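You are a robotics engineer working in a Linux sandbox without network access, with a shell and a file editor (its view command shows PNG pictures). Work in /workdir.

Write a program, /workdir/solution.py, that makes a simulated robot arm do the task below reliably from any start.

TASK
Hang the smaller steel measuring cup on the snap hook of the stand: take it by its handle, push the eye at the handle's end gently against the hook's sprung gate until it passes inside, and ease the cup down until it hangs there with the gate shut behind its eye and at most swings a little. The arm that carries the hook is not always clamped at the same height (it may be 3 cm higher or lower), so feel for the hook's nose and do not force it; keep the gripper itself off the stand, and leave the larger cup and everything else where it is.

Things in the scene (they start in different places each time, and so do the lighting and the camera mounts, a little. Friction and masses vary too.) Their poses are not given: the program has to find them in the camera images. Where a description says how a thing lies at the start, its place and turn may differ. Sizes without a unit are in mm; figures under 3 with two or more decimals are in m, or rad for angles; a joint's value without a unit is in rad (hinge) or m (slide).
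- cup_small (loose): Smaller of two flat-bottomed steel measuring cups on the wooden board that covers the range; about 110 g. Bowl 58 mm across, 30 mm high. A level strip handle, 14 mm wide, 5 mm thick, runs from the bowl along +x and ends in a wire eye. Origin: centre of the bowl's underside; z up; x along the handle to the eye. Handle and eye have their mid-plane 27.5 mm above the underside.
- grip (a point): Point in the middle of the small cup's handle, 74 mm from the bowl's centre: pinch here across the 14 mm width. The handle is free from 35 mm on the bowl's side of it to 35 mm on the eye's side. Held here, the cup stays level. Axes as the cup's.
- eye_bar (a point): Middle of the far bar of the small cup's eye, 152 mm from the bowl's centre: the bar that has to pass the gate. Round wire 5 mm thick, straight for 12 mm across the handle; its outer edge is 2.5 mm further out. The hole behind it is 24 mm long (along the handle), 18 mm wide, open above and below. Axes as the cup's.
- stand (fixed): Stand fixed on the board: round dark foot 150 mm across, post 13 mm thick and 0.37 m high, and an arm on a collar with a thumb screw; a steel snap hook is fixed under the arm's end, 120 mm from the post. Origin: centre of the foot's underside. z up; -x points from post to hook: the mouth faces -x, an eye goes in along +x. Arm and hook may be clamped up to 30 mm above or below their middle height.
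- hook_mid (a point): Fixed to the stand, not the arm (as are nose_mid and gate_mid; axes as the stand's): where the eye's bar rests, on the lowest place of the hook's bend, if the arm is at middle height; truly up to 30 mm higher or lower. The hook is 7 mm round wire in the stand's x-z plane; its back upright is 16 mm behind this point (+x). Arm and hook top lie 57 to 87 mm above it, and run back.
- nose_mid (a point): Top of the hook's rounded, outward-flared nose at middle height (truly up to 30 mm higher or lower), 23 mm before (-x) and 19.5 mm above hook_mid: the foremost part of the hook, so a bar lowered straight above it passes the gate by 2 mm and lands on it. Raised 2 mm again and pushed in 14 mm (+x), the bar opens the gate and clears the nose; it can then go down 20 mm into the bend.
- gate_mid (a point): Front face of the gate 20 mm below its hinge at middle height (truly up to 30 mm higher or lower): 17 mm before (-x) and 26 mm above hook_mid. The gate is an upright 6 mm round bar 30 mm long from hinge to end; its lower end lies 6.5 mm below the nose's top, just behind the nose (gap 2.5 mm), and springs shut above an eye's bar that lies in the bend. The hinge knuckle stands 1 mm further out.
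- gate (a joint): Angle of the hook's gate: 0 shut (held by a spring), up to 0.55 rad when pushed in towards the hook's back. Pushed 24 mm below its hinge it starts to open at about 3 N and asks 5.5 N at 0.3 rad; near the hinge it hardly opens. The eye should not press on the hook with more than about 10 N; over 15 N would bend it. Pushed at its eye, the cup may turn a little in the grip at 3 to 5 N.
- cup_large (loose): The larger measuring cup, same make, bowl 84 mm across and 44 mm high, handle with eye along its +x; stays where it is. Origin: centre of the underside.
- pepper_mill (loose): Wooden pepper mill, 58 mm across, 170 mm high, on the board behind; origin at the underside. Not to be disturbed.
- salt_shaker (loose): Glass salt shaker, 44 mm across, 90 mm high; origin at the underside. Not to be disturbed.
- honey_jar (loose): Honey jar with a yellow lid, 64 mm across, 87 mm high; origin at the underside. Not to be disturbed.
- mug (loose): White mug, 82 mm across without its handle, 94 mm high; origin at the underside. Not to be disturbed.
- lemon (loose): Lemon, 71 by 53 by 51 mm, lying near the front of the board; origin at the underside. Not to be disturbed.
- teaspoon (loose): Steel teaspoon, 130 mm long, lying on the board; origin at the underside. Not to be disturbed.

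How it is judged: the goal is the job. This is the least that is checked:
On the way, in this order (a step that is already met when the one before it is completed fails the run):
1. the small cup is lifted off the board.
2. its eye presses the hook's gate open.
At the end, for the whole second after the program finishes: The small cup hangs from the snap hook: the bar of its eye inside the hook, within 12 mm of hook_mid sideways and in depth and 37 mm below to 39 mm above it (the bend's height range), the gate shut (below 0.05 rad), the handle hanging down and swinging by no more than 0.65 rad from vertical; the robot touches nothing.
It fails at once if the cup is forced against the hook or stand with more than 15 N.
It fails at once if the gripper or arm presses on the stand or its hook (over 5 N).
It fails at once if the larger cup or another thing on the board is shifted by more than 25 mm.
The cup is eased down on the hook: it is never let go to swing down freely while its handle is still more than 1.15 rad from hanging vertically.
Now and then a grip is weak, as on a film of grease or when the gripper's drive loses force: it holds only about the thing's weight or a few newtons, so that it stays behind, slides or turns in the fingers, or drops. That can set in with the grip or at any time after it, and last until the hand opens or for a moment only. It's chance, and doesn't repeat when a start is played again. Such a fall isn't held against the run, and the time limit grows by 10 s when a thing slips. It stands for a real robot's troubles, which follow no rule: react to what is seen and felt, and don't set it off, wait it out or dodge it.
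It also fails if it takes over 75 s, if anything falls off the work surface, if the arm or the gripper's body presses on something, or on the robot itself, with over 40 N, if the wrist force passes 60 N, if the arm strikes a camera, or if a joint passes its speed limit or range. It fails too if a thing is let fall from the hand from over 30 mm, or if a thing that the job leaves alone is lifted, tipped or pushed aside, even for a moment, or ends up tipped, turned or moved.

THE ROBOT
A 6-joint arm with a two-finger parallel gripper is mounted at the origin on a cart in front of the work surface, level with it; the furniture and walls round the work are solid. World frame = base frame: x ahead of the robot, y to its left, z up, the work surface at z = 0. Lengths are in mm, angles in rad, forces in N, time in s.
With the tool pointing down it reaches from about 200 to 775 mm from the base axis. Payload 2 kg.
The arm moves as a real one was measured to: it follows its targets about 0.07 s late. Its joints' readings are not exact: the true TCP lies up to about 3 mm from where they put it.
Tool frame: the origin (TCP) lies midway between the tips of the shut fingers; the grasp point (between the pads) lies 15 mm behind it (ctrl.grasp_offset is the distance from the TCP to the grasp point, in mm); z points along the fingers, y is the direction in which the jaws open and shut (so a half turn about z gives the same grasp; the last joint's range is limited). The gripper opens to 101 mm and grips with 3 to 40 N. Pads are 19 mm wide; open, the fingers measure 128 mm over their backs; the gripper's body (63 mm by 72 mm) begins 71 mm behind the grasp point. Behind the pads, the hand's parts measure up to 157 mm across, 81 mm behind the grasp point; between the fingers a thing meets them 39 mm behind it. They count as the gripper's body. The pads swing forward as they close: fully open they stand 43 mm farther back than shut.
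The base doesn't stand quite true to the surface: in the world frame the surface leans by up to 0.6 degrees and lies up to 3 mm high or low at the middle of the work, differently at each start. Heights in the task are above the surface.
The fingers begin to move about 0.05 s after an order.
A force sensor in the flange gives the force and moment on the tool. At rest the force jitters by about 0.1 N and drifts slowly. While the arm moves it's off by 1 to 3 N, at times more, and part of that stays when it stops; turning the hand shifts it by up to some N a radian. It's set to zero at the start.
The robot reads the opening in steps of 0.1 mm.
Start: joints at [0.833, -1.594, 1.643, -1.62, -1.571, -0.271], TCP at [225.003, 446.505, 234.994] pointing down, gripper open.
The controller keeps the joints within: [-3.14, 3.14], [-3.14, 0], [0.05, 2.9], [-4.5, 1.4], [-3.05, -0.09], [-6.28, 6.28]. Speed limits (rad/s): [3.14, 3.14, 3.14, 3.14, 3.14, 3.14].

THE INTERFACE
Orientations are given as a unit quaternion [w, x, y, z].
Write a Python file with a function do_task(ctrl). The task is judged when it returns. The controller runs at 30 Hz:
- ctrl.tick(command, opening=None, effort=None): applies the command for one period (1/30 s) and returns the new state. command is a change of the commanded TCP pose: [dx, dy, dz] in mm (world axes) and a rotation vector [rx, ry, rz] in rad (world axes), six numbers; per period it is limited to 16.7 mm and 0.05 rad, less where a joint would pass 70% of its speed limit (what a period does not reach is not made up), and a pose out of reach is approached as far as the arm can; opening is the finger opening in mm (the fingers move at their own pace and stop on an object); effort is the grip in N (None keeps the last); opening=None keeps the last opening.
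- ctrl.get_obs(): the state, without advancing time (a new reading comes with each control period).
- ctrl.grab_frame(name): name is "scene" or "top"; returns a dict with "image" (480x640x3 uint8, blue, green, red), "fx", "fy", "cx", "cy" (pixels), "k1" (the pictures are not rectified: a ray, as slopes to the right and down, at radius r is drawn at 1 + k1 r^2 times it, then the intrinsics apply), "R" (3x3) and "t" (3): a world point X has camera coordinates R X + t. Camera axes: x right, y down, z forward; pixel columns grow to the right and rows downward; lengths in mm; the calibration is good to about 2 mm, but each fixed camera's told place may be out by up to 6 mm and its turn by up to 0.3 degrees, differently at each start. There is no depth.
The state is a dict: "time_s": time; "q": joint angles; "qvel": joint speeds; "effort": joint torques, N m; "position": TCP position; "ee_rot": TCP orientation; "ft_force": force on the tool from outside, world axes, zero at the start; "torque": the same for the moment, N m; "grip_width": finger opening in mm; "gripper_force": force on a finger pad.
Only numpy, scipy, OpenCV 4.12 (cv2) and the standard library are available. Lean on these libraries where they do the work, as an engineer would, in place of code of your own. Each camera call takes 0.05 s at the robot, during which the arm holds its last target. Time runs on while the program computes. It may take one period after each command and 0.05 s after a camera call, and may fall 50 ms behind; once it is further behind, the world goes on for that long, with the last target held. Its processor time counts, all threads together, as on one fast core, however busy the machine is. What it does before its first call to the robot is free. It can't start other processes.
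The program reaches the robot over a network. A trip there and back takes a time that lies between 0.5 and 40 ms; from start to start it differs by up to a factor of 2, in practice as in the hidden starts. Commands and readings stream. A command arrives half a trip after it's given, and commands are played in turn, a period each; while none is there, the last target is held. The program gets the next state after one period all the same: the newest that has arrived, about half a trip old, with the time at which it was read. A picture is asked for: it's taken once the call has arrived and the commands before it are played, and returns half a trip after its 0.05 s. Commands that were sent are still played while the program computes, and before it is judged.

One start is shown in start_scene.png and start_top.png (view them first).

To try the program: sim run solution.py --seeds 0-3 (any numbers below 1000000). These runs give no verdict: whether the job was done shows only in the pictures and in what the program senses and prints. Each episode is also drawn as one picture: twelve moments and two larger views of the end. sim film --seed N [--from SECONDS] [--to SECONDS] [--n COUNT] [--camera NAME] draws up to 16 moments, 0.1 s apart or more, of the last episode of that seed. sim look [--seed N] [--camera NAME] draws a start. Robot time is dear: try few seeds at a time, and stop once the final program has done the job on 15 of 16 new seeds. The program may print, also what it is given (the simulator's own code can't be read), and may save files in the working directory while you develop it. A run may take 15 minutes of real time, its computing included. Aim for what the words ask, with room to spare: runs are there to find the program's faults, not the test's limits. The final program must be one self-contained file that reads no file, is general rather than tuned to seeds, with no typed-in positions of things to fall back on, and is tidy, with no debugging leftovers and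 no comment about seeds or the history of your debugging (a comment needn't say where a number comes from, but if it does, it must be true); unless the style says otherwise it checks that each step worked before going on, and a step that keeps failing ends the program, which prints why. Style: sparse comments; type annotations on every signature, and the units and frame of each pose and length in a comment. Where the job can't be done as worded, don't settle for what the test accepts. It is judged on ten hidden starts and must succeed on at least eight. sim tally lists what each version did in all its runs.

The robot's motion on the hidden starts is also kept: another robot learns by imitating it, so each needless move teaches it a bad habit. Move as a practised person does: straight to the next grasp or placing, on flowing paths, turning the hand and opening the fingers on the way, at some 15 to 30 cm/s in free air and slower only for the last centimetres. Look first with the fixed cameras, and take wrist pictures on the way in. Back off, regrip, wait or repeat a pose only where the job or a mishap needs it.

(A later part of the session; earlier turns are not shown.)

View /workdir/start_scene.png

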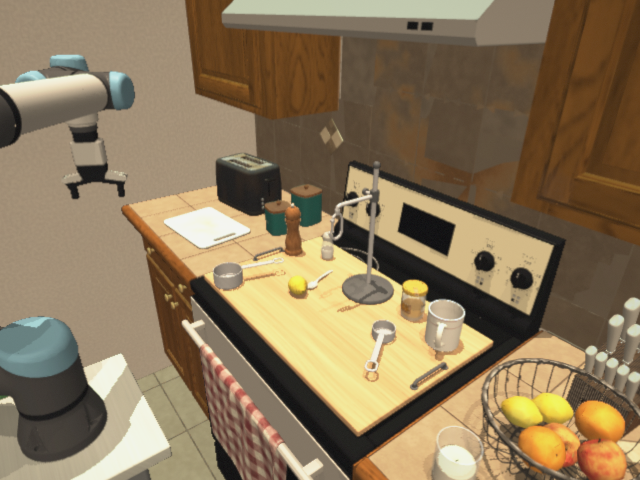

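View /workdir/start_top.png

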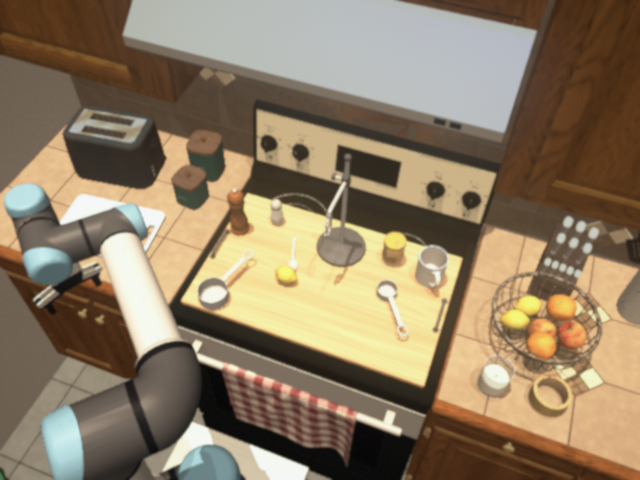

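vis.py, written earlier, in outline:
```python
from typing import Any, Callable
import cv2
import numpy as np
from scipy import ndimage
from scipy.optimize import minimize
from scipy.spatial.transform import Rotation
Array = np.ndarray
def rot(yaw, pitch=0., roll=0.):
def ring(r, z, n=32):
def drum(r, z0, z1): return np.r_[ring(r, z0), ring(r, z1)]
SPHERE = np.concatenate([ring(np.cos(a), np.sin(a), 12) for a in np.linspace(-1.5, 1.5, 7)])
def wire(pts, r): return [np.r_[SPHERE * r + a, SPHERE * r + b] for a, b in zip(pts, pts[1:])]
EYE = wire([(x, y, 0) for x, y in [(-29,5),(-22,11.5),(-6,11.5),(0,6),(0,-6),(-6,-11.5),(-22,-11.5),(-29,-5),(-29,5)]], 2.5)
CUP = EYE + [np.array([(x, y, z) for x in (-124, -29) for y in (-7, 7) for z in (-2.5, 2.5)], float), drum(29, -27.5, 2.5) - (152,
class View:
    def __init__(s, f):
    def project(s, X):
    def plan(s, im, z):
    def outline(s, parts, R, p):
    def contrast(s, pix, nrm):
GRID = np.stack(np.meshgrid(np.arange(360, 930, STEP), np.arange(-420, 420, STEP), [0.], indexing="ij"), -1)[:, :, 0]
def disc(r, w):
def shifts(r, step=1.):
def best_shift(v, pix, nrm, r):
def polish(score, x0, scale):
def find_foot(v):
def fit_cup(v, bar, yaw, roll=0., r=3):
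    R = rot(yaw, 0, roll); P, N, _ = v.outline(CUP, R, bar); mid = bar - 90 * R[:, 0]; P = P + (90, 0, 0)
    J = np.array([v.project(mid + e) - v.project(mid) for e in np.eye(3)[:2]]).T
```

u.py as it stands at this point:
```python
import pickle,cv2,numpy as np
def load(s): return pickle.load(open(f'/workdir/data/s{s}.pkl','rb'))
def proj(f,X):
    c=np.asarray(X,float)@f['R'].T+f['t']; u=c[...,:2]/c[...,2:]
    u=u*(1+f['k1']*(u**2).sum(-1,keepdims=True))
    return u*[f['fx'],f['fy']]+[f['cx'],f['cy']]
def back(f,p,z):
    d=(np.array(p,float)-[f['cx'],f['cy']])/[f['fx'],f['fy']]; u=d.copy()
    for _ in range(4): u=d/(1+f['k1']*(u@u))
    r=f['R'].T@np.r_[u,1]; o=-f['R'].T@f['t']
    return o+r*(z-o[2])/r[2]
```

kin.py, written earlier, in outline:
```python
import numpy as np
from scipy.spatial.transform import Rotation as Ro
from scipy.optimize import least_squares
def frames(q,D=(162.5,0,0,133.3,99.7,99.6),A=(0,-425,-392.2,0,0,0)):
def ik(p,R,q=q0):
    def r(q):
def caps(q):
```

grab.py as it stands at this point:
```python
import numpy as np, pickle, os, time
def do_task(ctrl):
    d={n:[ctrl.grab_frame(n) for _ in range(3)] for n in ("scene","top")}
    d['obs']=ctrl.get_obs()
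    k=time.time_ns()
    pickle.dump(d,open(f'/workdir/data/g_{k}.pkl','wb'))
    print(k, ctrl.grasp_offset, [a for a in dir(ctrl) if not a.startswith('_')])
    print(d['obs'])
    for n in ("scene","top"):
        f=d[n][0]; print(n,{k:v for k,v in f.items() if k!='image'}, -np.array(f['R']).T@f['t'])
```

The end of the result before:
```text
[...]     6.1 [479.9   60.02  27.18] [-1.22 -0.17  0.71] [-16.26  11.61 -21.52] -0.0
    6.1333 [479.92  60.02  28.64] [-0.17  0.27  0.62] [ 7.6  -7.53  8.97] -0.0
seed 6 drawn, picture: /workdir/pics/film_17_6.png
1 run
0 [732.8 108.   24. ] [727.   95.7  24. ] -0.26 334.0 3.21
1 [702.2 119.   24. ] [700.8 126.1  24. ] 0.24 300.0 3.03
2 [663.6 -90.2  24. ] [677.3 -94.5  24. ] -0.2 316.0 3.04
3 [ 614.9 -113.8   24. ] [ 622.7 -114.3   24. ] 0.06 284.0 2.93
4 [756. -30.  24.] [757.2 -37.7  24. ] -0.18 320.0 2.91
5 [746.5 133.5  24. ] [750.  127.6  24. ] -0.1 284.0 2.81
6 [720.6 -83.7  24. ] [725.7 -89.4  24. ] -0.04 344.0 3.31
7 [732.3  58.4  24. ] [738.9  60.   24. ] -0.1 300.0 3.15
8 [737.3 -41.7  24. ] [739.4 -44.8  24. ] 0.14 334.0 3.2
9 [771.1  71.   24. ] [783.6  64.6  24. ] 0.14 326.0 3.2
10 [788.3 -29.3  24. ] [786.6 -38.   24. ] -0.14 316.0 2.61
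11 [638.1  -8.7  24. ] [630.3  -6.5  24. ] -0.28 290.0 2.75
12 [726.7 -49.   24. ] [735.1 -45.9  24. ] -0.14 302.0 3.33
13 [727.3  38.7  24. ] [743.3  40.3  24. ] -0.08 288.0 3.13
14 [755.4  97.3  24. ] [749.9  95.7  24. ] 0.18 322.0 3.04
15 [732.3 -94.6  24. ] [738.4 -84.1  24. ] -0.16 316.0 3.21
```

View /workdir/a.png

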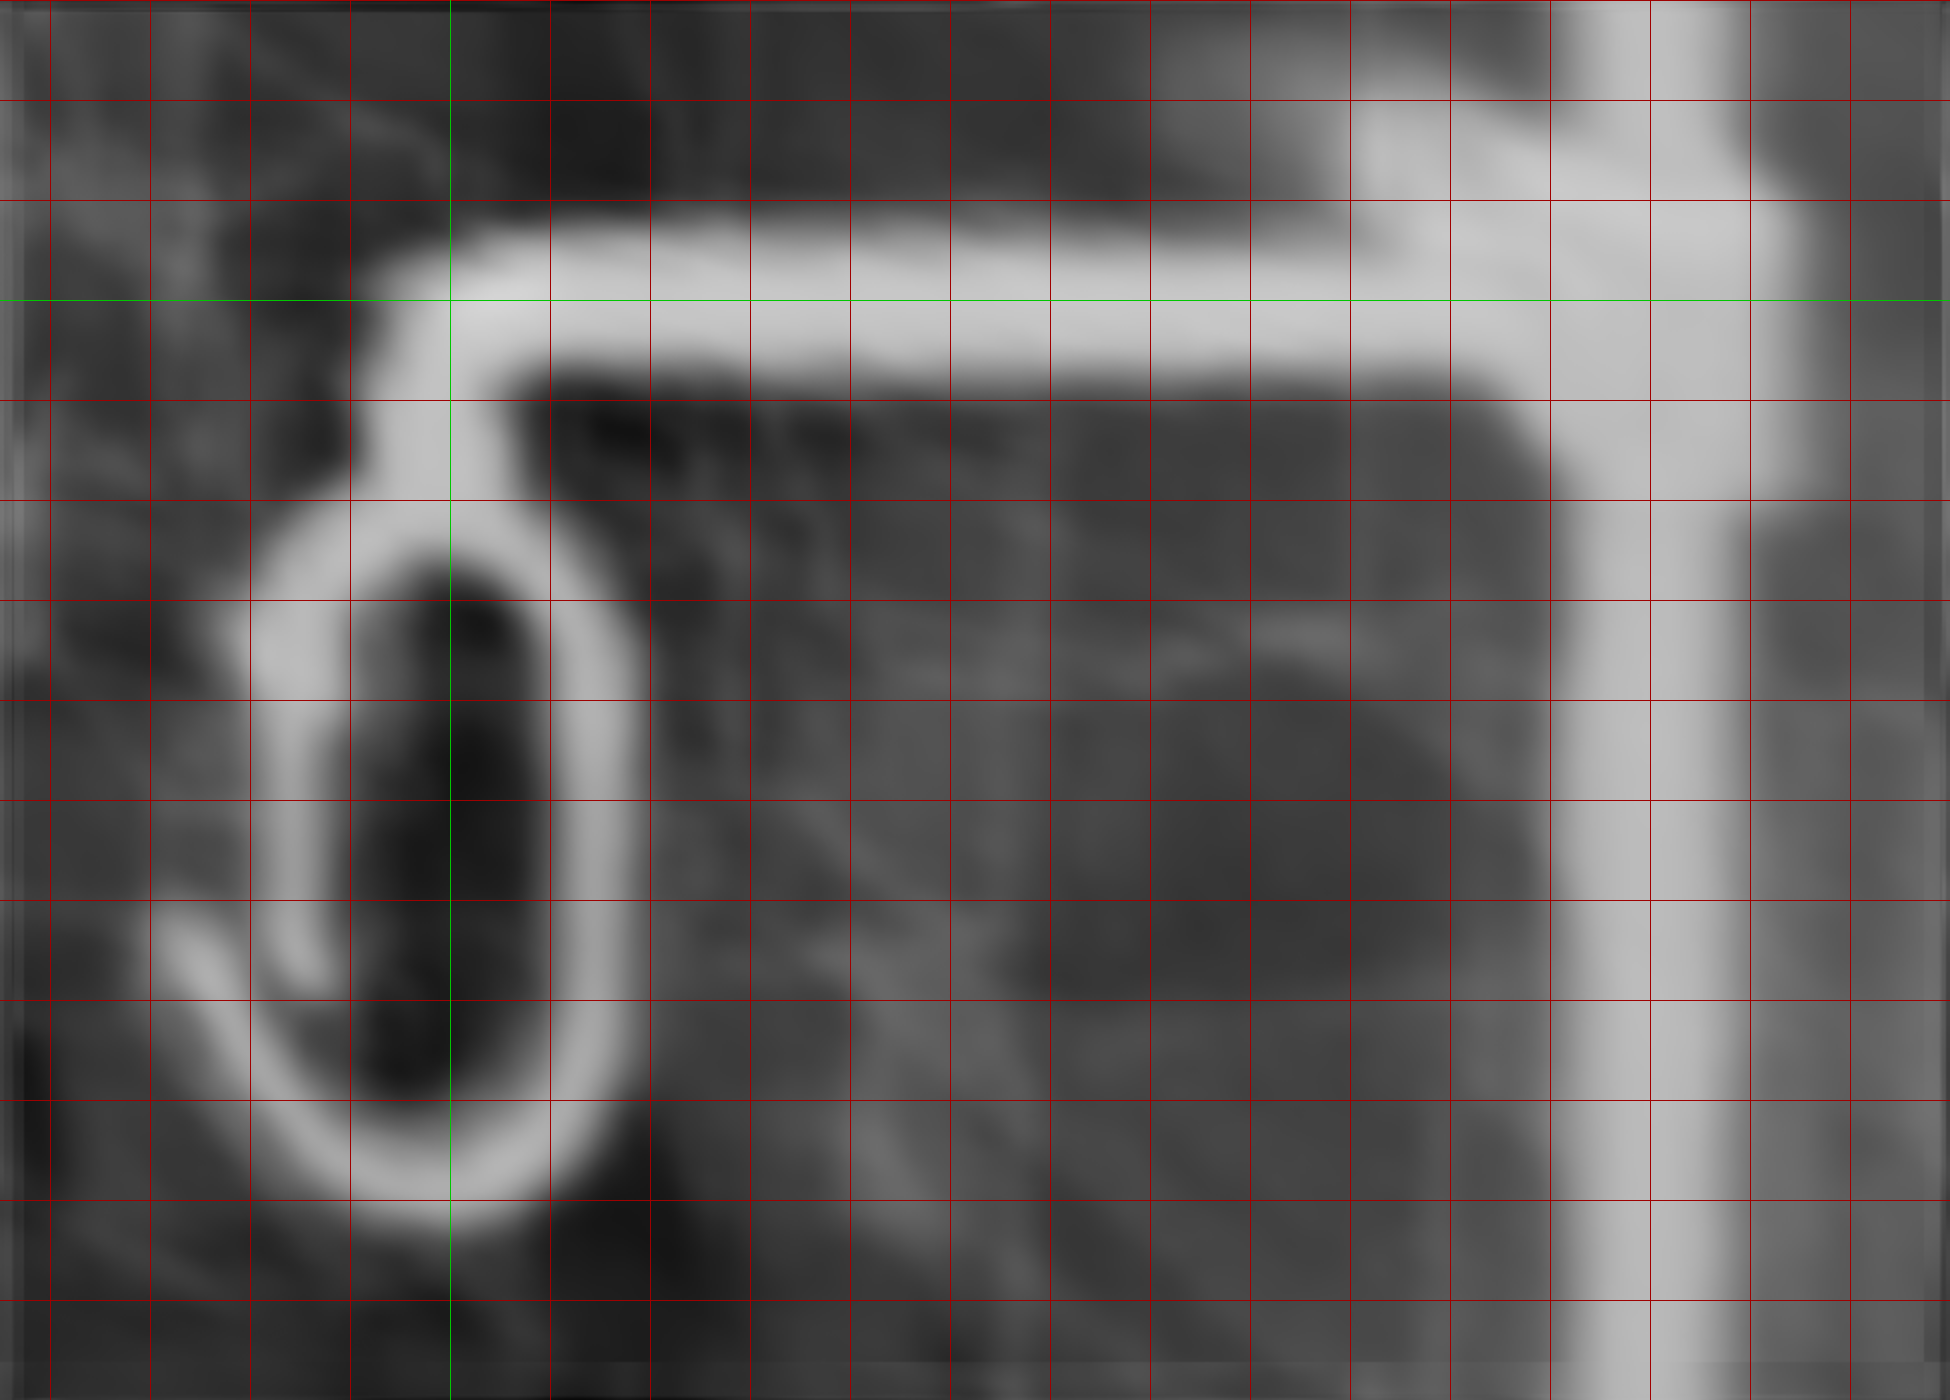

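```bash
cd /workdir; cat >> vis.py <<'E'
def xz(*p): return [(x, 0, z) for x, z in p]
ARM = wire(xz((0, 77), (6, 81), (120, 81)), 5)
HOOK = (wire(xz((-23,16),(-14,3.5),(-7,-4),(0,-6),(7,-4),(13,2),(16,12),(16,44),(10,55),(0,60),(-9,55),(-14,46)), 3.5)
  + wire(xz((-14,46),(-14,16)),3) + wire([(-14,-3,46),(-14,3,46)],4) + wire(xz((0,64),(0,72)),5.5) + ARM
  + [drum(12, 66, 96) + (120,0,0), drum(6.5, -60, 115) + (120,0,0)] + wire([(120,0,81),(120,36,81)],3))
def find_hook(V):
    F=[]
    for v in V:
        p=find_foot(v); P,N,_=v.outline([drum(75,0,6),drum(6.5,0,370)],np.eye(3),p); pix=v.project(P+p)
        sh,_=best_shift(v,pix,N,3)
        J = np.array([v.project(p + e) - v.project(p) for e in np.eye(3)[:2]]).T
        F.append(p+np.r_[np.linalg.solve(J,sh),0])
    yaws=np.arange(-.7,.7,.02); hs=np.arange(188,280,2.)
    S=np.zeros((len(yaws),len(hs)))
    for v,p in zip(V,F):
        for i,y in enumerate(yaws):
            R=rot(y)
            if i%7==0: P,N,_=v.outline(HOOK,rot(y+.06),p+230*UP-120*R[:,0]); m=P[:,0]<108; P,N=P[m][::2],N[m][::2]
            S[i]+=v.contrast(v.project(P@R.T+p-120*R[:,0]+hs[:,None,None]*UP),N).mean(1)
    i,j=np.unravel_index(S.argmax(),S.shape); yaw=yaws[i]; R=rot(yaw)
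    H=[p+hs[j]*UP-120*R[:,0] for p in F]
    O=[v.outline(HOOK,R,h) for v,h in zip(V,H)]
    def score(x):
        R=rot(x[4])
        return sum(v.contrast(v.project(o[0]@R.T+h)+s,o[1]).mean() for v,h,o,s in zip(V,H,O,(x[:2],x[2:4])))
    x,sc=polish(score,np.r_[0,0,0,0,yaw],np.r_[1,1,1,1,.03])
    return H,x,sc
E
cat > t3.py <<'E'
from vis import *
from u import load
import kin,time
np.set_printoptions(precision=2,suppress=True)
T=[]
for s in range(16):
    d=load(s); V=[View(d[c][0]) for c in ('scene','top')]; t=time.process_time()
    H,x,sc=find_hook(V); t=time.process_time()-t
    _,bar,yaw=cup_candidates(V[1])[0]; bar,yaw,_=fit_cup(V[1],bar,yaw); g=bar-78*rot(yaw)[:,0]
    q=kin.ik(g-15*UP,np.diag([1,-1,-1.]),np.array([0,-1.5,2,-2,-1.5,-1.5])); c=kin.caps(q)
    pts=np.concatenate(HOOK+[np.linspace((0,0,87),(120,0,87),20)])@rot(x[4]).T+H[1]
    cl={k:int(np.linalg.norm(np.linspace(a,b,30)[:,None]-pts,axis=2).min()-r) for k,(a,b,r) in c.items() if k in('fore','w1','w2','w3','body')}
    print(s,H[1].round(),x,'%.2f t%.2f'%(sc,t),g.round(),cl)
    r=[]
    for v,h,sh in zip(V,H,(x[:2],x[2:4])):
        P,N,_=v.outline(HOOK,rot(x[4]),h); u=v.project(P@rot(x[4]).T+h)+sh; o=(v.project(h)-(14,62)).astype(int)
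        im=cv2.resize(v.image[o[1]:o[1]+72,o[0]:o[0]+(70 if v is V[0] else 50)].astype('u1'),None,fx=5,fy=5,interpolation=cv2.INTER_CUBIC)
        for p in ((u-o+.5)*5).astype(int): cv2.circle(im,tuple(p),1,(0,0,255),-1)
        r.append(im)
    T.append(np.hstack(r))
cv2.imwrite('a.png',np.vstack([np.hstack(T[i:i+3]) for i in range(0,15,3)]))
E
python3 t3.py
```

View /workdir/a.png

```text
0 [610. 126. 278.] [-0.11  0.57  0.66 -0.63 -0.25] 2.08 t0.19 [593. 285.  52.] {'fore': 39, 'w1': 33, 'w2': 111, 'w3': 108, 'body': 110}
1 [584. 101. 242.] [-0.13  0.02  0.63  1.51  0.22] 2.31 t0.38 [ 525. -217.   52.] {'fore': 372, 'w1': 255, 'w2': 247, 'w3': 270, 'body': 269}
2 [561. -70. 258.] [ 0.22  0.   -0.58  1.09 -0.21] 2.43 t0.36 [ 588. -190.   52.] {'fore': 174, 'w1': 57, 'w2': 50, 'w3': 70, 'body': 71}
3 [ 501. -120.  224.] [ 0.05 -0.2   0.06  0.82  0.04] 2.16 t0.40 [560. 215.  52.] {'fore': 162, 'w1': 142, 'w2': 262, 'w3': 256, 'body': 257}
4 [640. -12. 262.] [-0.24 -0.34 -0.23  2.23 -0.22] 2.11 t0.47 [503. 172.  52.] {'fore': 182, 'w1': 176, 'w2': 175, 'w3': 167, 'body': 167}
5 [630. 141. 226.] [-0.29 -0.28 -0.38  1.39 -0.11] 1.98 t0.40 [522. 163.  52.] {'fore': 192, 'w1': 170, 'w2': 73, 'w3': 46, 'body': 41}
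6 [604. -82. 284.] [-0.12 -0.54 -0.38  1.63 -0.07] 2.51 t0.40 [ 539. -252.   52.] {'fore': 250, 'w1': 133, 'w2': 123, 'w3': 130, 'body': 133}
7 [621.  75. 240.] [-0.64 -0.14 -0.48  0.61 -0.14] 1.88 t0.39 [ 575. -195.   52.] {'fore': 337, 'w1': 219, 'w2': 213, 'w3': 225, 'body': 225}
8 [621. -62. 276.] [-0.38 -0.11 -0.4   1.7   0.14] 2.42 t0.35 [551. 245.  52.] {'fore': 168, 'w1': 150, 'w2': 266, 'w3': 265, 'body': 268}
9 [666.  47. 268.] [ 0.2  -0.11 -0.75  1.67  0.13] 2.19 t0.40 [ 540. -162.   52.] {'fore': 332, 'w1': 218, 'w2': 195, 'w3': 186, 'body': 186}
10 [668. -17. 256.] [ 0.45 -0.44 -0.51  2.04 -0.18] 2.32 t0.40 [540. 248.  52.] {'fore': 186, 'w1': 172, 'w2': 245, 'w3': 237, 'body': 236}
11 [514.  24. 232.] [ 0.26  0.89  0.68 -2.05 -0.23] 2.54 t0.40 [533. 147.  52.] {'fore': 52, 'w1': 51, 'w2': 90, 'w3': 76, 'body': 75}
12 [618. -26. 244.] [-1.25 -0.43 -0.52  2.35 -0.17] 2.25 t0.41 [ 514. -308.   52.] {'fore': 355, 'w1': 238, 'w2': 231, 'w3': 249, 'body': 249}
13 [624.  54. 228.] [-0.61 -0.29 -0.24  2.23 -0.13] 2.63 t0.38 [474. 300.  52.] {'fore': 187, 'w1': 174, 'w2': 246, 'w3': 231, 'body': 228}
14 [631.  74. 264.] [-0.59  0.23  0.3   0.57  0.18] 2.31 t0.38 [529. -99.  52.] {'fore': 295, 'w1': 187, 'w2': 154, 'w3': 142, 'body': 142}
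15 [620. -60. 258.] [-0.25 -0.3  -0.78  2.36 -0.23] 2.41 t0.45 [534. 253.  52.] {'fore': 181, 'w1': 164, 'w2': 276, 'w3': 268, 'body': 267}
```

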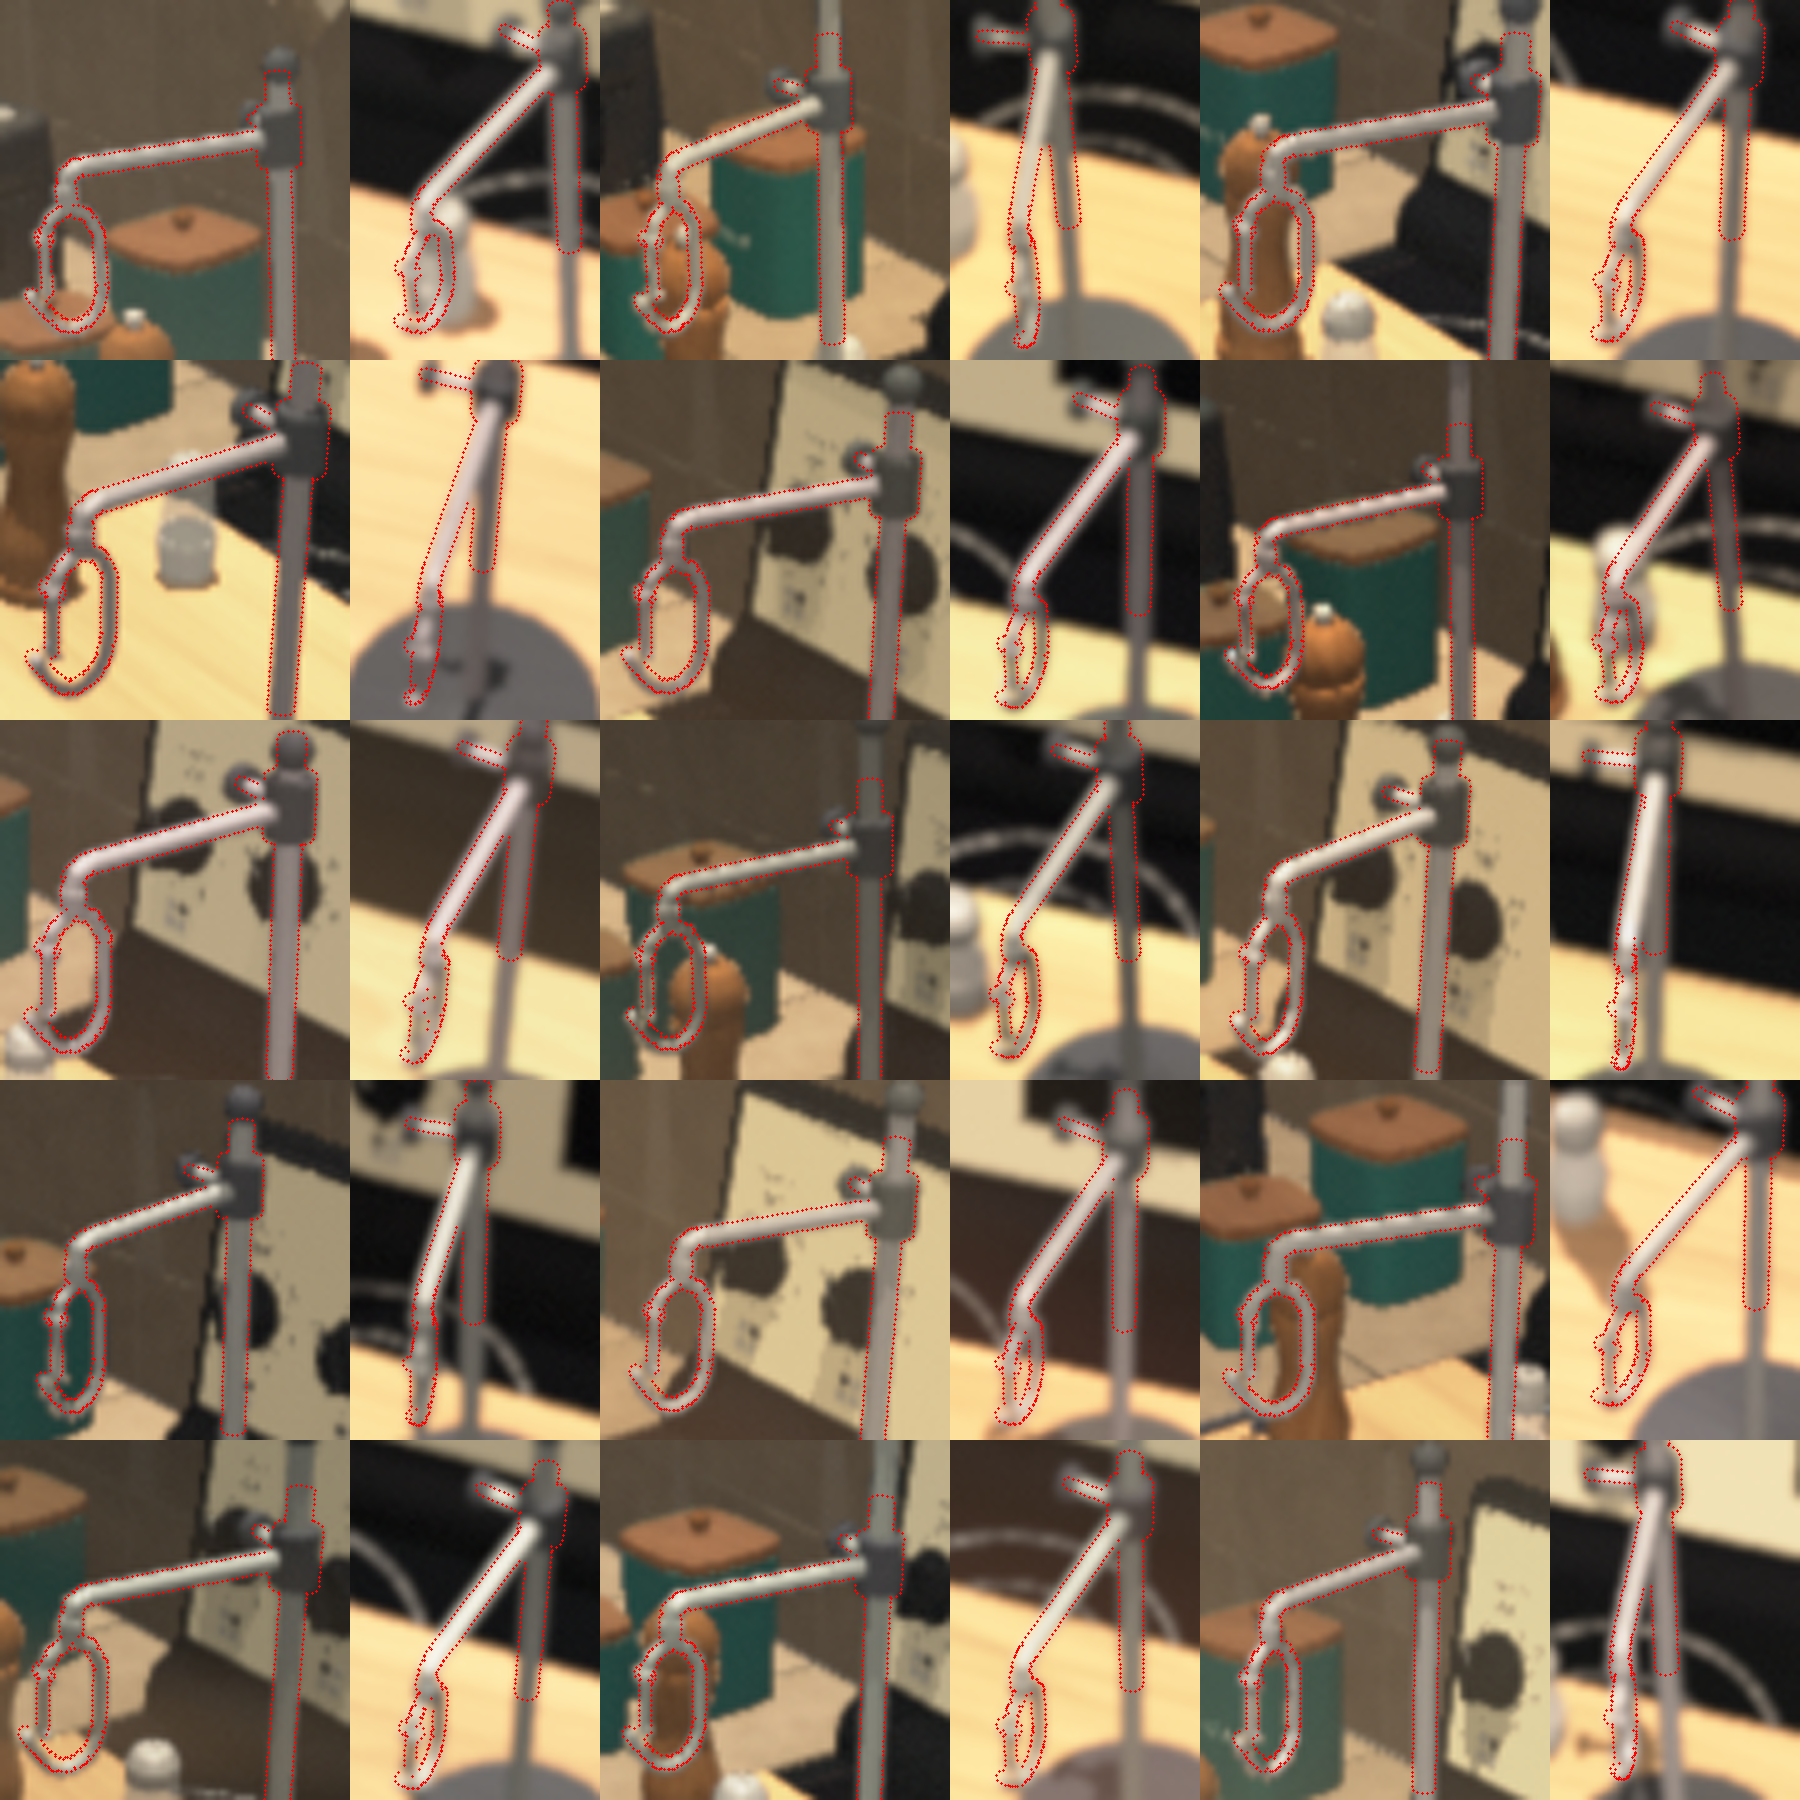

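```bash
cd /workdir; python3 - <<'E'
from u import *
d=load(2)
cv2.imwrite('a.png',np.hstack([d['scene'][0]['image'],d['top'][0]['image']]))
for z in (550,600,650,700,750): print(z,proj(d['scene'][0],back(d['top'][0],(128,45),z)),back(d['top'][0],(128,45),z))
E
cat > mot.py <<'E'
from scipy.interpolate import BSpline
DT=1/30
def axes(pose):
    return Rotation.from_euler("ZYX", pose[..., 3:] * (1, -1, 1)).as_matrix()
def spline(points, n):
    k = min(3, len(points) - 1)
    return BSpline(np.r_[[0] * k, np.linspace(0, 1, len(points) - k + 1), [1] * k], np.array(points), k)(np.linspace(0, 1, n))
def timed(path, speed, ramp=.4, turn=1.35):
    d = np.diff(path, axis=0)
    at = np.r_[0, np.cumsum(np.hypot(np.linalg.norm(d[:, :3], axis=1) / speed, np.linalg.norm(d[:, 3:], axis=1) / turn) + 1e-9)]
    n = max(int(np.ceil(at[-1] / DT)), 1)
    v = np.convolve(np.ones(n), np.hanning(int(ramp / DT) + 3)[1:-1])
    s = np.cumsum(v) / v.sum() * at[-1]
    return np.stack([np.interp(s, at, c) for c in path.T], 1)
def unit(v): return v / np.linalg.norm(v, axis=-1, keepdims=True)
def limbs(path, cup):
    p, R = path[:, :3], axes(path); x, y, z = R[..., 0], R[..., 1], R[..., 2]
    w3 = p + 318 * z
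    a = np.arctan2(w3[:, 1], w3[:, 0]) - np.arcsin((133.3 / np.hypot(w3[:, 0], w3[:, 1])).clip(0, 1))
    side = np.c_[-np.sin(a), np.cos(a), 0 * a]
    w2 = w3 - 99.7 * unit(np.cross(side, z)); w1 = w2 - 133.3 * side
    span = w1 - 162.5 * UP; r = np.linalg.norm(span, axis=1, keepdims=True)
    along = (r**2 + 425**2 - 392**2) / (2 * r)
    elbow = 162.5 * UP + (along * span + np.sqrt((425**2 - along**2).clip(0)) * np.cross(span, side)) / r
    out = [(p - 25 * y, p + 25 * y, 15), (p + 85 * z - 40 * y, p + 85 * z + 40 * y, 30), (p + 85 * z, w3, 45), (w3, w2, 48), (w2, w1, 52), (w1, elbow, 48)]
    return out + [(p - 75 * x, p + 65 * x, 15), (p - 76 * x - 12 * z, p - 72 * x - 12 * z, 33)] * cup
def clearance(path, things, cup):
    gaps = []
    for a, b, r in limbs(path, cup):
        d, w = (b - a)[:, None], things - a[:, None]
        t = ((w * d).sum(-1) / (d * d).sum(-1)).clip(0, 1)
        gaps.append(np.linalg.norm(w - t[..., None] * d, axis=-1).min(1) - r)
    return np.min(gaps, 0)
def route(low, high, things, cup):
    """from the grasp pose low up to poses high"""
    away = np.r_[unit(low[:2] - things[np.linalg.norm(things[:, :2] - low[:2], axis=1).argmin(), :2]), 0, 0, 0, 0]
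    up = np.r_[UP, 0, 0, 0]; best = []
    for out in (0, 30, 60):
        for back in range(0, 241, 30):
            over = low + 110 * up + out * away; over[0] -= back / 3
            via = (over + high[0]) / 2; via[0] -= back
            pts = [low, low + 50 * up, over, via, *high]; path = spline(pts, 40)
            cost = np.linalg.norm(np.diff(path[:, :3], axis=0), axis=1).sum() + .3 * ((40 - clearance(path, things, cup)).clip(0) ** 2).sum()
            cost += ((300 - np.hypot(path[:,0],path[:,1])).clip(0)**2).sum()*.1
            best.append((cost, pts))
    return spline(min(best, key=lambda b: b[0])[1], 300)
def wrap(a): return (a + np.pi) % (2 * np.pi) - np.pi
E
cat > st1.py <<'E'
import pickle,time
class Hand:
    def __init__(s, ctrl):
        s.ctrl=ctrl; s.obs=ctrl.get_obs(); s.flip=np.diag([1.,-1,-1]); s.log=[]
        R=Rotation.from_quat(s.obs['ee_rot'],scalar_first=True).as_matrix()@s.flip
        s.pose=np.r_[s.obs['position']+15*R[:,2],Rotation.from_matrix(R).as_euler('ZYX')*(1,-1,1)]
    def step(s,pose,opening=None,effort=None):
        A,B=axes(s.pose),axes(pose)
        s.obs=s.ctrl.tick(np.r_[pose[:3]-s.pose[:3]-15*(B-A)[:,2],Rotation.from_matrix(B@A.T).as_rotvec()],opening,effort); s.pose=pose.copy(); s.log.append((pose.copy(),s.obs))
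def do_task(ctrl):
    D={}
    def look(k):
        D[k]=[ctrl.grab_frame(n) for n in('scene','top')]; D[k+'_pose']=h.pose.copy()
    h=Hand(ctrl); look('start'); V=[View(f) for f in D['start']]
    H,x,sc=find_hook(V); hook=np.mean(H,0); sy=x[4]; S=rot(sy)
    _,bar,yaw=cup_candidates(V[1])[0]; b=fit_cup(V[1],bar,yaw); a=fit_cup(V[0],b[0],b[1],r=8); yaw=(a[1]+b[1])/2
    g=(a[0]+b[0])/2-78*rot(yaw)[:,0]
    things=np.concatenate([np.linspace(a,b,8) for a,b in (((-25,0,10),(0,0,85)),((0,0,85),(120,0,85)),((120,0,170),(120,0,0)),((120,0,0),(120,0,-220)))])@S.T+hook
    if abs(wrap(yaw-h.pose[3]))>np.pi/2: h.pose[3]+=np.pi; h.pose[4:]*=-1
    yaw=h.pose[3]+wrap(yaw-h.pose[3]); low=np.r_[g,yaw,0,0]
    for p in timed(route(low,[h.pose],things,False)[::-1],280,.6): h.step(p,48,40)
    for _ in range(25): h.step(low,0,40)
    look('grasp')
    hov=np.r_[hook+S@(-48,0,30)-78*rot(sy,.55)[:,0],yaw+wrap(sy-yaw),.55,0]; pre=hov-np.r_[S@(50,0,10),0,0,0]
    for p in timed(route(low,[pre,hov],things,True),250,.6): h.step(p)
    for _ in range(15): h.step(hov)
    look('hover'); D['log']=h.log; D['hook']=(H,x)
    k=time.time_ns(); pickle.dump(D,open(f'/workdir/data/g_{k}.pkl','wb')); print('DUMP',k)
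E
cat > ren.py <<'E'
import re,os,sys
t=open('out.txt').read()
for blk in re.split(r'(?m)^(?=seed \d+:)',t):
    m=re.match(r'seed (\d+):',blk); k=re.search(r'DUMP (\d+)',blk)
    if m and k: os.rename(f'data/g_{k[1]}.pkl',f'data/{sys.argv[1]}{m[1]}.pkl')
print(t)
E
cat vis.py mot.py st1.py > dev.py; sim run dev.py --seeds 0-3 > out.txt; python3 ren.py h
cat > t4.py <<'E'
from vis import *
import pickle
np.set_printoptions(precision=2,suppress=True,linewidth=150)
T=[]
for s in range(4):
    D=pickle.load(open(f'data/h{s}.pkl','rb')); r=[]
    for f in D['hover']:
        v=View(f); o=(v.project(D['hover_pose'][:3])-(55,65)).astype(int)
        r.append(cv2.resize(f['image'][o[1]:o[1]+120,o[0]:o[0]+120],None,fx=4,fy=4,interpolation=cv2.INTER_CUBIC))
    T.append(np.vstack(r))
    L=D['log']; k=next(i for i,l in enumerate(L) if l[1]['grip_width']<45)
    if s<2:
      for p,o in L[k-4:k+20:2]+L[k+20::6]: print(o['time_s'],p,o['ft_force'],(o['torque']*1000).round(),round(o['grip_width'],1),round(o['gripper_force'],1))
    print(s,np.mean([l[1]['ft_force'] for l in L[-8:]],0),np.mean([l[1]['torque'] for l in L[-8:]],0)*1000)
cv2.imwrite('a.png',np.hstack(T))
E
python3 t4.py
```

View /workdir/a.png

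```text
550 [273.84130634  62.9332303 ] [839.69282615 575.04933366 550.        ]
600 [264.01076962  48.82498187] [777.83849376 526.37763963 600.        ]
650 [252.82956552  32.78072765] [715.98416137 477.7059456  650.        ]
700 [239.99978274  14.37402972] [654.12982898 429.03425158 700.        ]
750 [225.12931779  -6.95617494] [592.27549659 380.36255755 750.        ]
seed 0: ran (9.26 s, 0.21 s of it while the program computed)
  peaks (forces smoothed over 0.04 s; joint_speed as a share of its limit): {'wrist_N': 2.3, 'joint_speed': 0.45}
  printed:
    DUMP 1799218170129052261
seed 1: ran (9.11 s, 0.21 s of it while the program computed)
  peaks (forces smoothed over 0.04 s; joint_speed as a share of its limit): {'wrist_N': 2.02, 'joint_speed': 0.24}
  printed:
    DUMP 1799218169155470995
seed 2: ran (9.22 s, 0.2 s of it while the program computed)
  peaks (forces smoothed over 0.04 s; joint_speed as a share of its limit): {'wrist_N': 2.42, 'joint_speed': 0.44}
  printed:
    DUMP 1799218172618292902
seed 3: ran (8.24 s, 0.22 s of it while the program computed)
  peaks (forces smoothed over 0.04 s; joint_speed as a share of its limit): {'wrist_N': 2.17, 'joint_speed': 0.38}
  printed:
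    DUMP 1799218168709184036
seed 0 drawn, picture: /workdir/pics/film_21_0.png
seed 1 drawn, picture: /workdir/pics/film_21_1.png
seed 2 drawn, picture: /workdir/pics/film_21_2.png
seed 3 drawn, picture: /workdir/pics/film_21_3.png
4 run

3.05 [592.   292.74  51.52   2.66  -0.    -0.  ] [-5.42 -3.81 -0.47] [-94. 180. -12.] 48.0 0.0
3.1167 [592.   292.74  51.5    2.66   0.     0.  ] [-5.11 -3.68 -0.6 ] [-108.  171.  -23.] 48.0 0.0
3.1833 [592.   292.74  51.5    2.66   0.     0.  ] [-5.29 -3.82 -0.78] [-127.  169.  -21.] 42.9 0.0
3.25 [592.   292.74  51.5    2.66   0.     0.  ] [-5.41 -4.1  -0.2 ] [-191.  242.  -13.] 34.6 0.1
3.3167 [592.   292.74  51.5    2.66   0.     0.  ] [-5.46 -3.94 -0.39] [-160.  201.  -14.] 26.1 0.0
3.3833 [592.   292.74  51.5    2.66   0.     0.  ] [-5.49 -3.84 -0.46] [-140.  199.  -20.] 17.6 0.0
3.45 [592.   292.74  51.5    2.66   0.     0.  ] [-4.16 -1.3   1.49] [ 612. -379.  187.] 12.1 36.4
3.5167 [592.   292.74  51.5    2.66   0.     0.  ] [-6.22 -3.44  1.09] [-144.  202.  -19.] 12.1 37.4
3.5833 [592.   292.74  51.5    2.66   0.     0.  ] [-6.07 -3.58  1.2 ] [-164.  195.  -24.] 12.1 37.4
3.65 [592.   292.74  51.5    2.66   0.     0.  ] [-6.15 -3.35  1.2 ] [-149.  187.  -32.] 12.1 37.4
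3.7167 [592.   292.74  51.5    2.66   0.     0.  ] [-6.16 -3.25  1.04] [-144.  197.  -23.] 12.1 37.4
3.7833 [592.   292.74  51.5    2.66   0.     0.  ] [-6.16 -3.65  1.03] [-150.  186.  -28.] 12.1 37.4
3.85 [592.   292.74  51.5    2.66   0.     0.  ] [-6.2  -3.4   1.13] [-147.  196.  -26.] 12.1 37.4
4.1583 [592.   292.74  52.44   2.66   0.     0.  ] [-5.64 -3.99  0.22] [-150.   82.  -29.] 12.1 37.3
4.3583 [591.98 292.73  68.26   2.66   0.     0.  ] [-6.32 -3.96 -3.96] [-83. 284. -30.] 12.1 37.0
4.5583 [590.87 291.77 109.08   2.64   0.     0.  ] [-5.02 -1.77 -3.59] [-29. 252.  -3.] 12.1 37.0
4.7583 [583.7  285.55 147.     2.49   0.03   0.  ] [-5.93 -3.91 -0.68] [-33. 163.  -2.] 12.1 37.0
4.9583 [572.82 276.12 166.62   2.26   0.08   0.  ] [-5.2  -2.15 -0.7 ] [-85. 139.   9.] 12.1 37.0
5.1583 [561.35 266.17 179.4    2.02   0.12   0.  ] [-6.51 -2.29 -3.41] [-162.   63.   13.] 12.1 37.0
5.3583 [549.72 256.09 189.55   1.77   0.17   0.  ] [-3.48 -0.12 -0.31] [-264.   26.   24.] 12.1 37.0
5.5583 [538.03 245.95 198.45   1.53   0.21   0.  ] [-2.29  0.26  0.65] [-348.   77.   29.] 12.1 37.0
5.7583 [526.32 235.8  206.77   1.28   0.26   0.  ] [-1.26 -0.61 -0.41] [-428.  134.    1.] 12.1 37.0
5.9583 [514.6  225.63 214.88   1.04   0.31   0.  ] [0.96 0.11 0.68] [-492.  257.   -1.] 12.1 37.0
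6.1583 [503.06 215.42 223.     0.79   0.35   0.  ] [-0.19 -0.05  0.3 ] [-508.  416.    0.] 12.1 37.0
6.3583 [492.31 204.97 231.31   0.54   0.4    0.  ] [ 1.68 -1.55  0.26] [-460.  550.  -57.] 12.1 37.0
6.5583 [483.23 194.03 240.01   0.3    0.45   0.  ] [ 0.13 -3.63 -0.13] [-358.  737.  -57.] 12.1 37.0
6.7583 [477.75 182.13 249.49   0.05   0.49   0.  ] [ 2.21 -3.02  0.8 ] [-180.  896.  -60.] 12.1 37.0
6.9583 [482.21 168.93 260.01  -0.18   0.54   0.  ] [ 1.56 -3.93  1.16] [  68. 1047.  -82.] 12.1 37.0
7.1583 [498.38 160.77 266.52  -0.25   0.55   0.  ] [ 4.25 -3.11  2.93] [ 141.  813. -106.] 12.1 37.0
7.3583 [501.59 159.88 267.23  -0.25   0.55   0.  ] [ 3.44 -4.88  0.77] [ 136.  895. -115.] 12.1 37.0
7.5583 [501.59 159.88 267.23  -0.25   0.55   0.  ] [ 3.47 -4.73  0.73] [ 152.  908. -104.] 12.1 37.0
7.7583 [501.59 159.88 267.23  -0.25   0.55   0.  ] [ 3.5  -4.51  0.58] [ 144.  931. -102.] 12.1 37.0
0 [ 3.45 -4.58  0.61] [ 152.17  922.95 -107.66]
3.8833 [ 528.85 -220.9    51.52    0.03    0.     -0.  ] [-3.32 -0.07  0.  ] [ -2.  21. -14.] 48.0 0.0
3.95 [ 528.85 -220.9    51.5     0.03    0.      0.  ] [-3.24 -0.05  0.32] [ 8.  4. -9.] 48.0 0.0
4.0167 [ 528.85 -220.9    51.5     0.03    0.      0.  ] [-3.32  0.08  0.42] [  7.  -7. -15.] 44.0 0.0
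4.0833 [ 528.85 -220.9    51.5     0.03    0.      0.  ] [-3.32  0.14  0.46] [  6.   1. -12.] 35.6 0.0
4.15 [ 528.85 -220.9    51.5     0.03    0.      0.  ] [-3.18  0.16  0.32] [-1.  8.  1.] 27.1 0.0
4.2167 [ 528.85 -220.9    51.5     0.03    0.      0.  ] [-3.49  0.13  0.35] [ 28.  23. -10.] 18.6 0.0
4.2833 [ 528.85 -220.9    51.5     0.03    0.      0.  ] [-3.19  1.98  1.31] [468.  11. -99.] 11.9 36.6
4.35 [ 528.85 -220.9    51.5     0.03    0.      0.  ] [-4.01  0.52  1.79] [  9. 141.  -6.] 11.9 37.0
4.4167 [ 528.85 -220.9    51.5     0.03    0.      0.  ] [-3.73  0.29  1.73] [ 17. 132. -18.] 11.9 37.0
4.4833 [ 528.85 -220.9    51.5     0.03    0.      0.  ] [-3.9   0.36  1.59] [ 18. 128.  -9.] 11.9 37.0
4.55 [ 528.85 -220.9    51.5     0.03    0.      0.  ] [-3.91  0.4   1.49] [ 18. 145. -14.] 11.9 37.0
4.6167 [ 528.85 -220.9    51.5     0.03    0.      0.  ] [-3.85  0.3   1.48] [ 26. 130. -13.] 11.9 37.0
4.6833 [ 528.85 -220.9    51.5     0.03    0.      0.  ] [-3.78  0.6   1.49] [ 25. 134. -13.] 11.9 37.0
4.9917 [ 528.85 -220.9    52.45    0.03    0.      0.  ] [-4.11 -0.17  1.  ] [-29. 166. -15.] 11.9 37.0
5.1917 [ 528.84 -220.86   68.32    0.03    0.      0.  ] [-2.97 -0.31 -1.19] [  2. -66. -16.] 11.9 36.7
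5.3917 [ 527.97 -218.5   109.53    0.03    0.      0.  ] [-4.08 -0.91 -3.28] [-26. -79.  -7.] 11.9 36.7
5.5917 [ 520.2  -197.35  151.51    0.04    0.05    0.  ] [-2.25  0.39 -1.27] [-138.  -75.  -19.] 11.9 36.7
5.7917 [ 505.55 -157.46  171.84    0.07    0.12    0.  ] [-3.18  0.39 -1.76] [-22. 135. -14.] 11.9 36.7
5.9917 [ 489.86 -114.77  183.63    0.1     0.21    0.  ] [-4.96 -1.76 -0.98] [-17. 320. -26.] 11.9 36.7
6.1917 [474.01 -71.62 193.1    0.13   0.29   0.  ] [-3.56  1.69 -1.47] [-41. 497. -16.] 11.9 36.7
6.3917 [458.64 -28.25 202.37   0.16   0.38   0.  ] [-4.42  0.98 -1.75] [-94. 663.  -8.] 11.9 36.7
6.5917 [447.46  16.11 212.51   0.19   0.46   0.  ] [-4.42 -0.98 -2.38] [-143.  893.  -19.] 11.9 36.7
6.7917 [452.09  57.53 224.16   0.21   0.53   0.  ] [-5.9  -0.17 -4.26] [-118. 1167.   53.] 11.9 36.7
6.9917 [470.74  71.29 230.53   0.22   0.55   0.  ] [-3.1  -0.09 -2.18] [-105.  932.   38.] 11.9 36.7
7.1917 [473.99  72.15 231.23   0.22   0.55   0.  ] [-4.3  -0.45 -2.43] [-217. 1013.  -17.] 11.9 36.7
7.3917 [473.99  72.15 231.23   0.22   0.55   0.  ] [-4.39 -0.94 -2.25] [-212. 1057.  -19.] 11.9 36.7
7.5917 [473.99  72.15 231.23   0.22   0.55   0.  ] [-4.48 -0.8  -2.29] [-221. 1034.  -21.] 11.9 36.7
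1 [-4.46 -0.75 -2.26] [-218.99 1038.82  -17.4 ]
2 [-1.7   1.77 -1.61] [ 223.29 1059.71   36.08]
3 [-0.01 -1.04 -1.02] [ -39.59 1077.13   -9.76]
```

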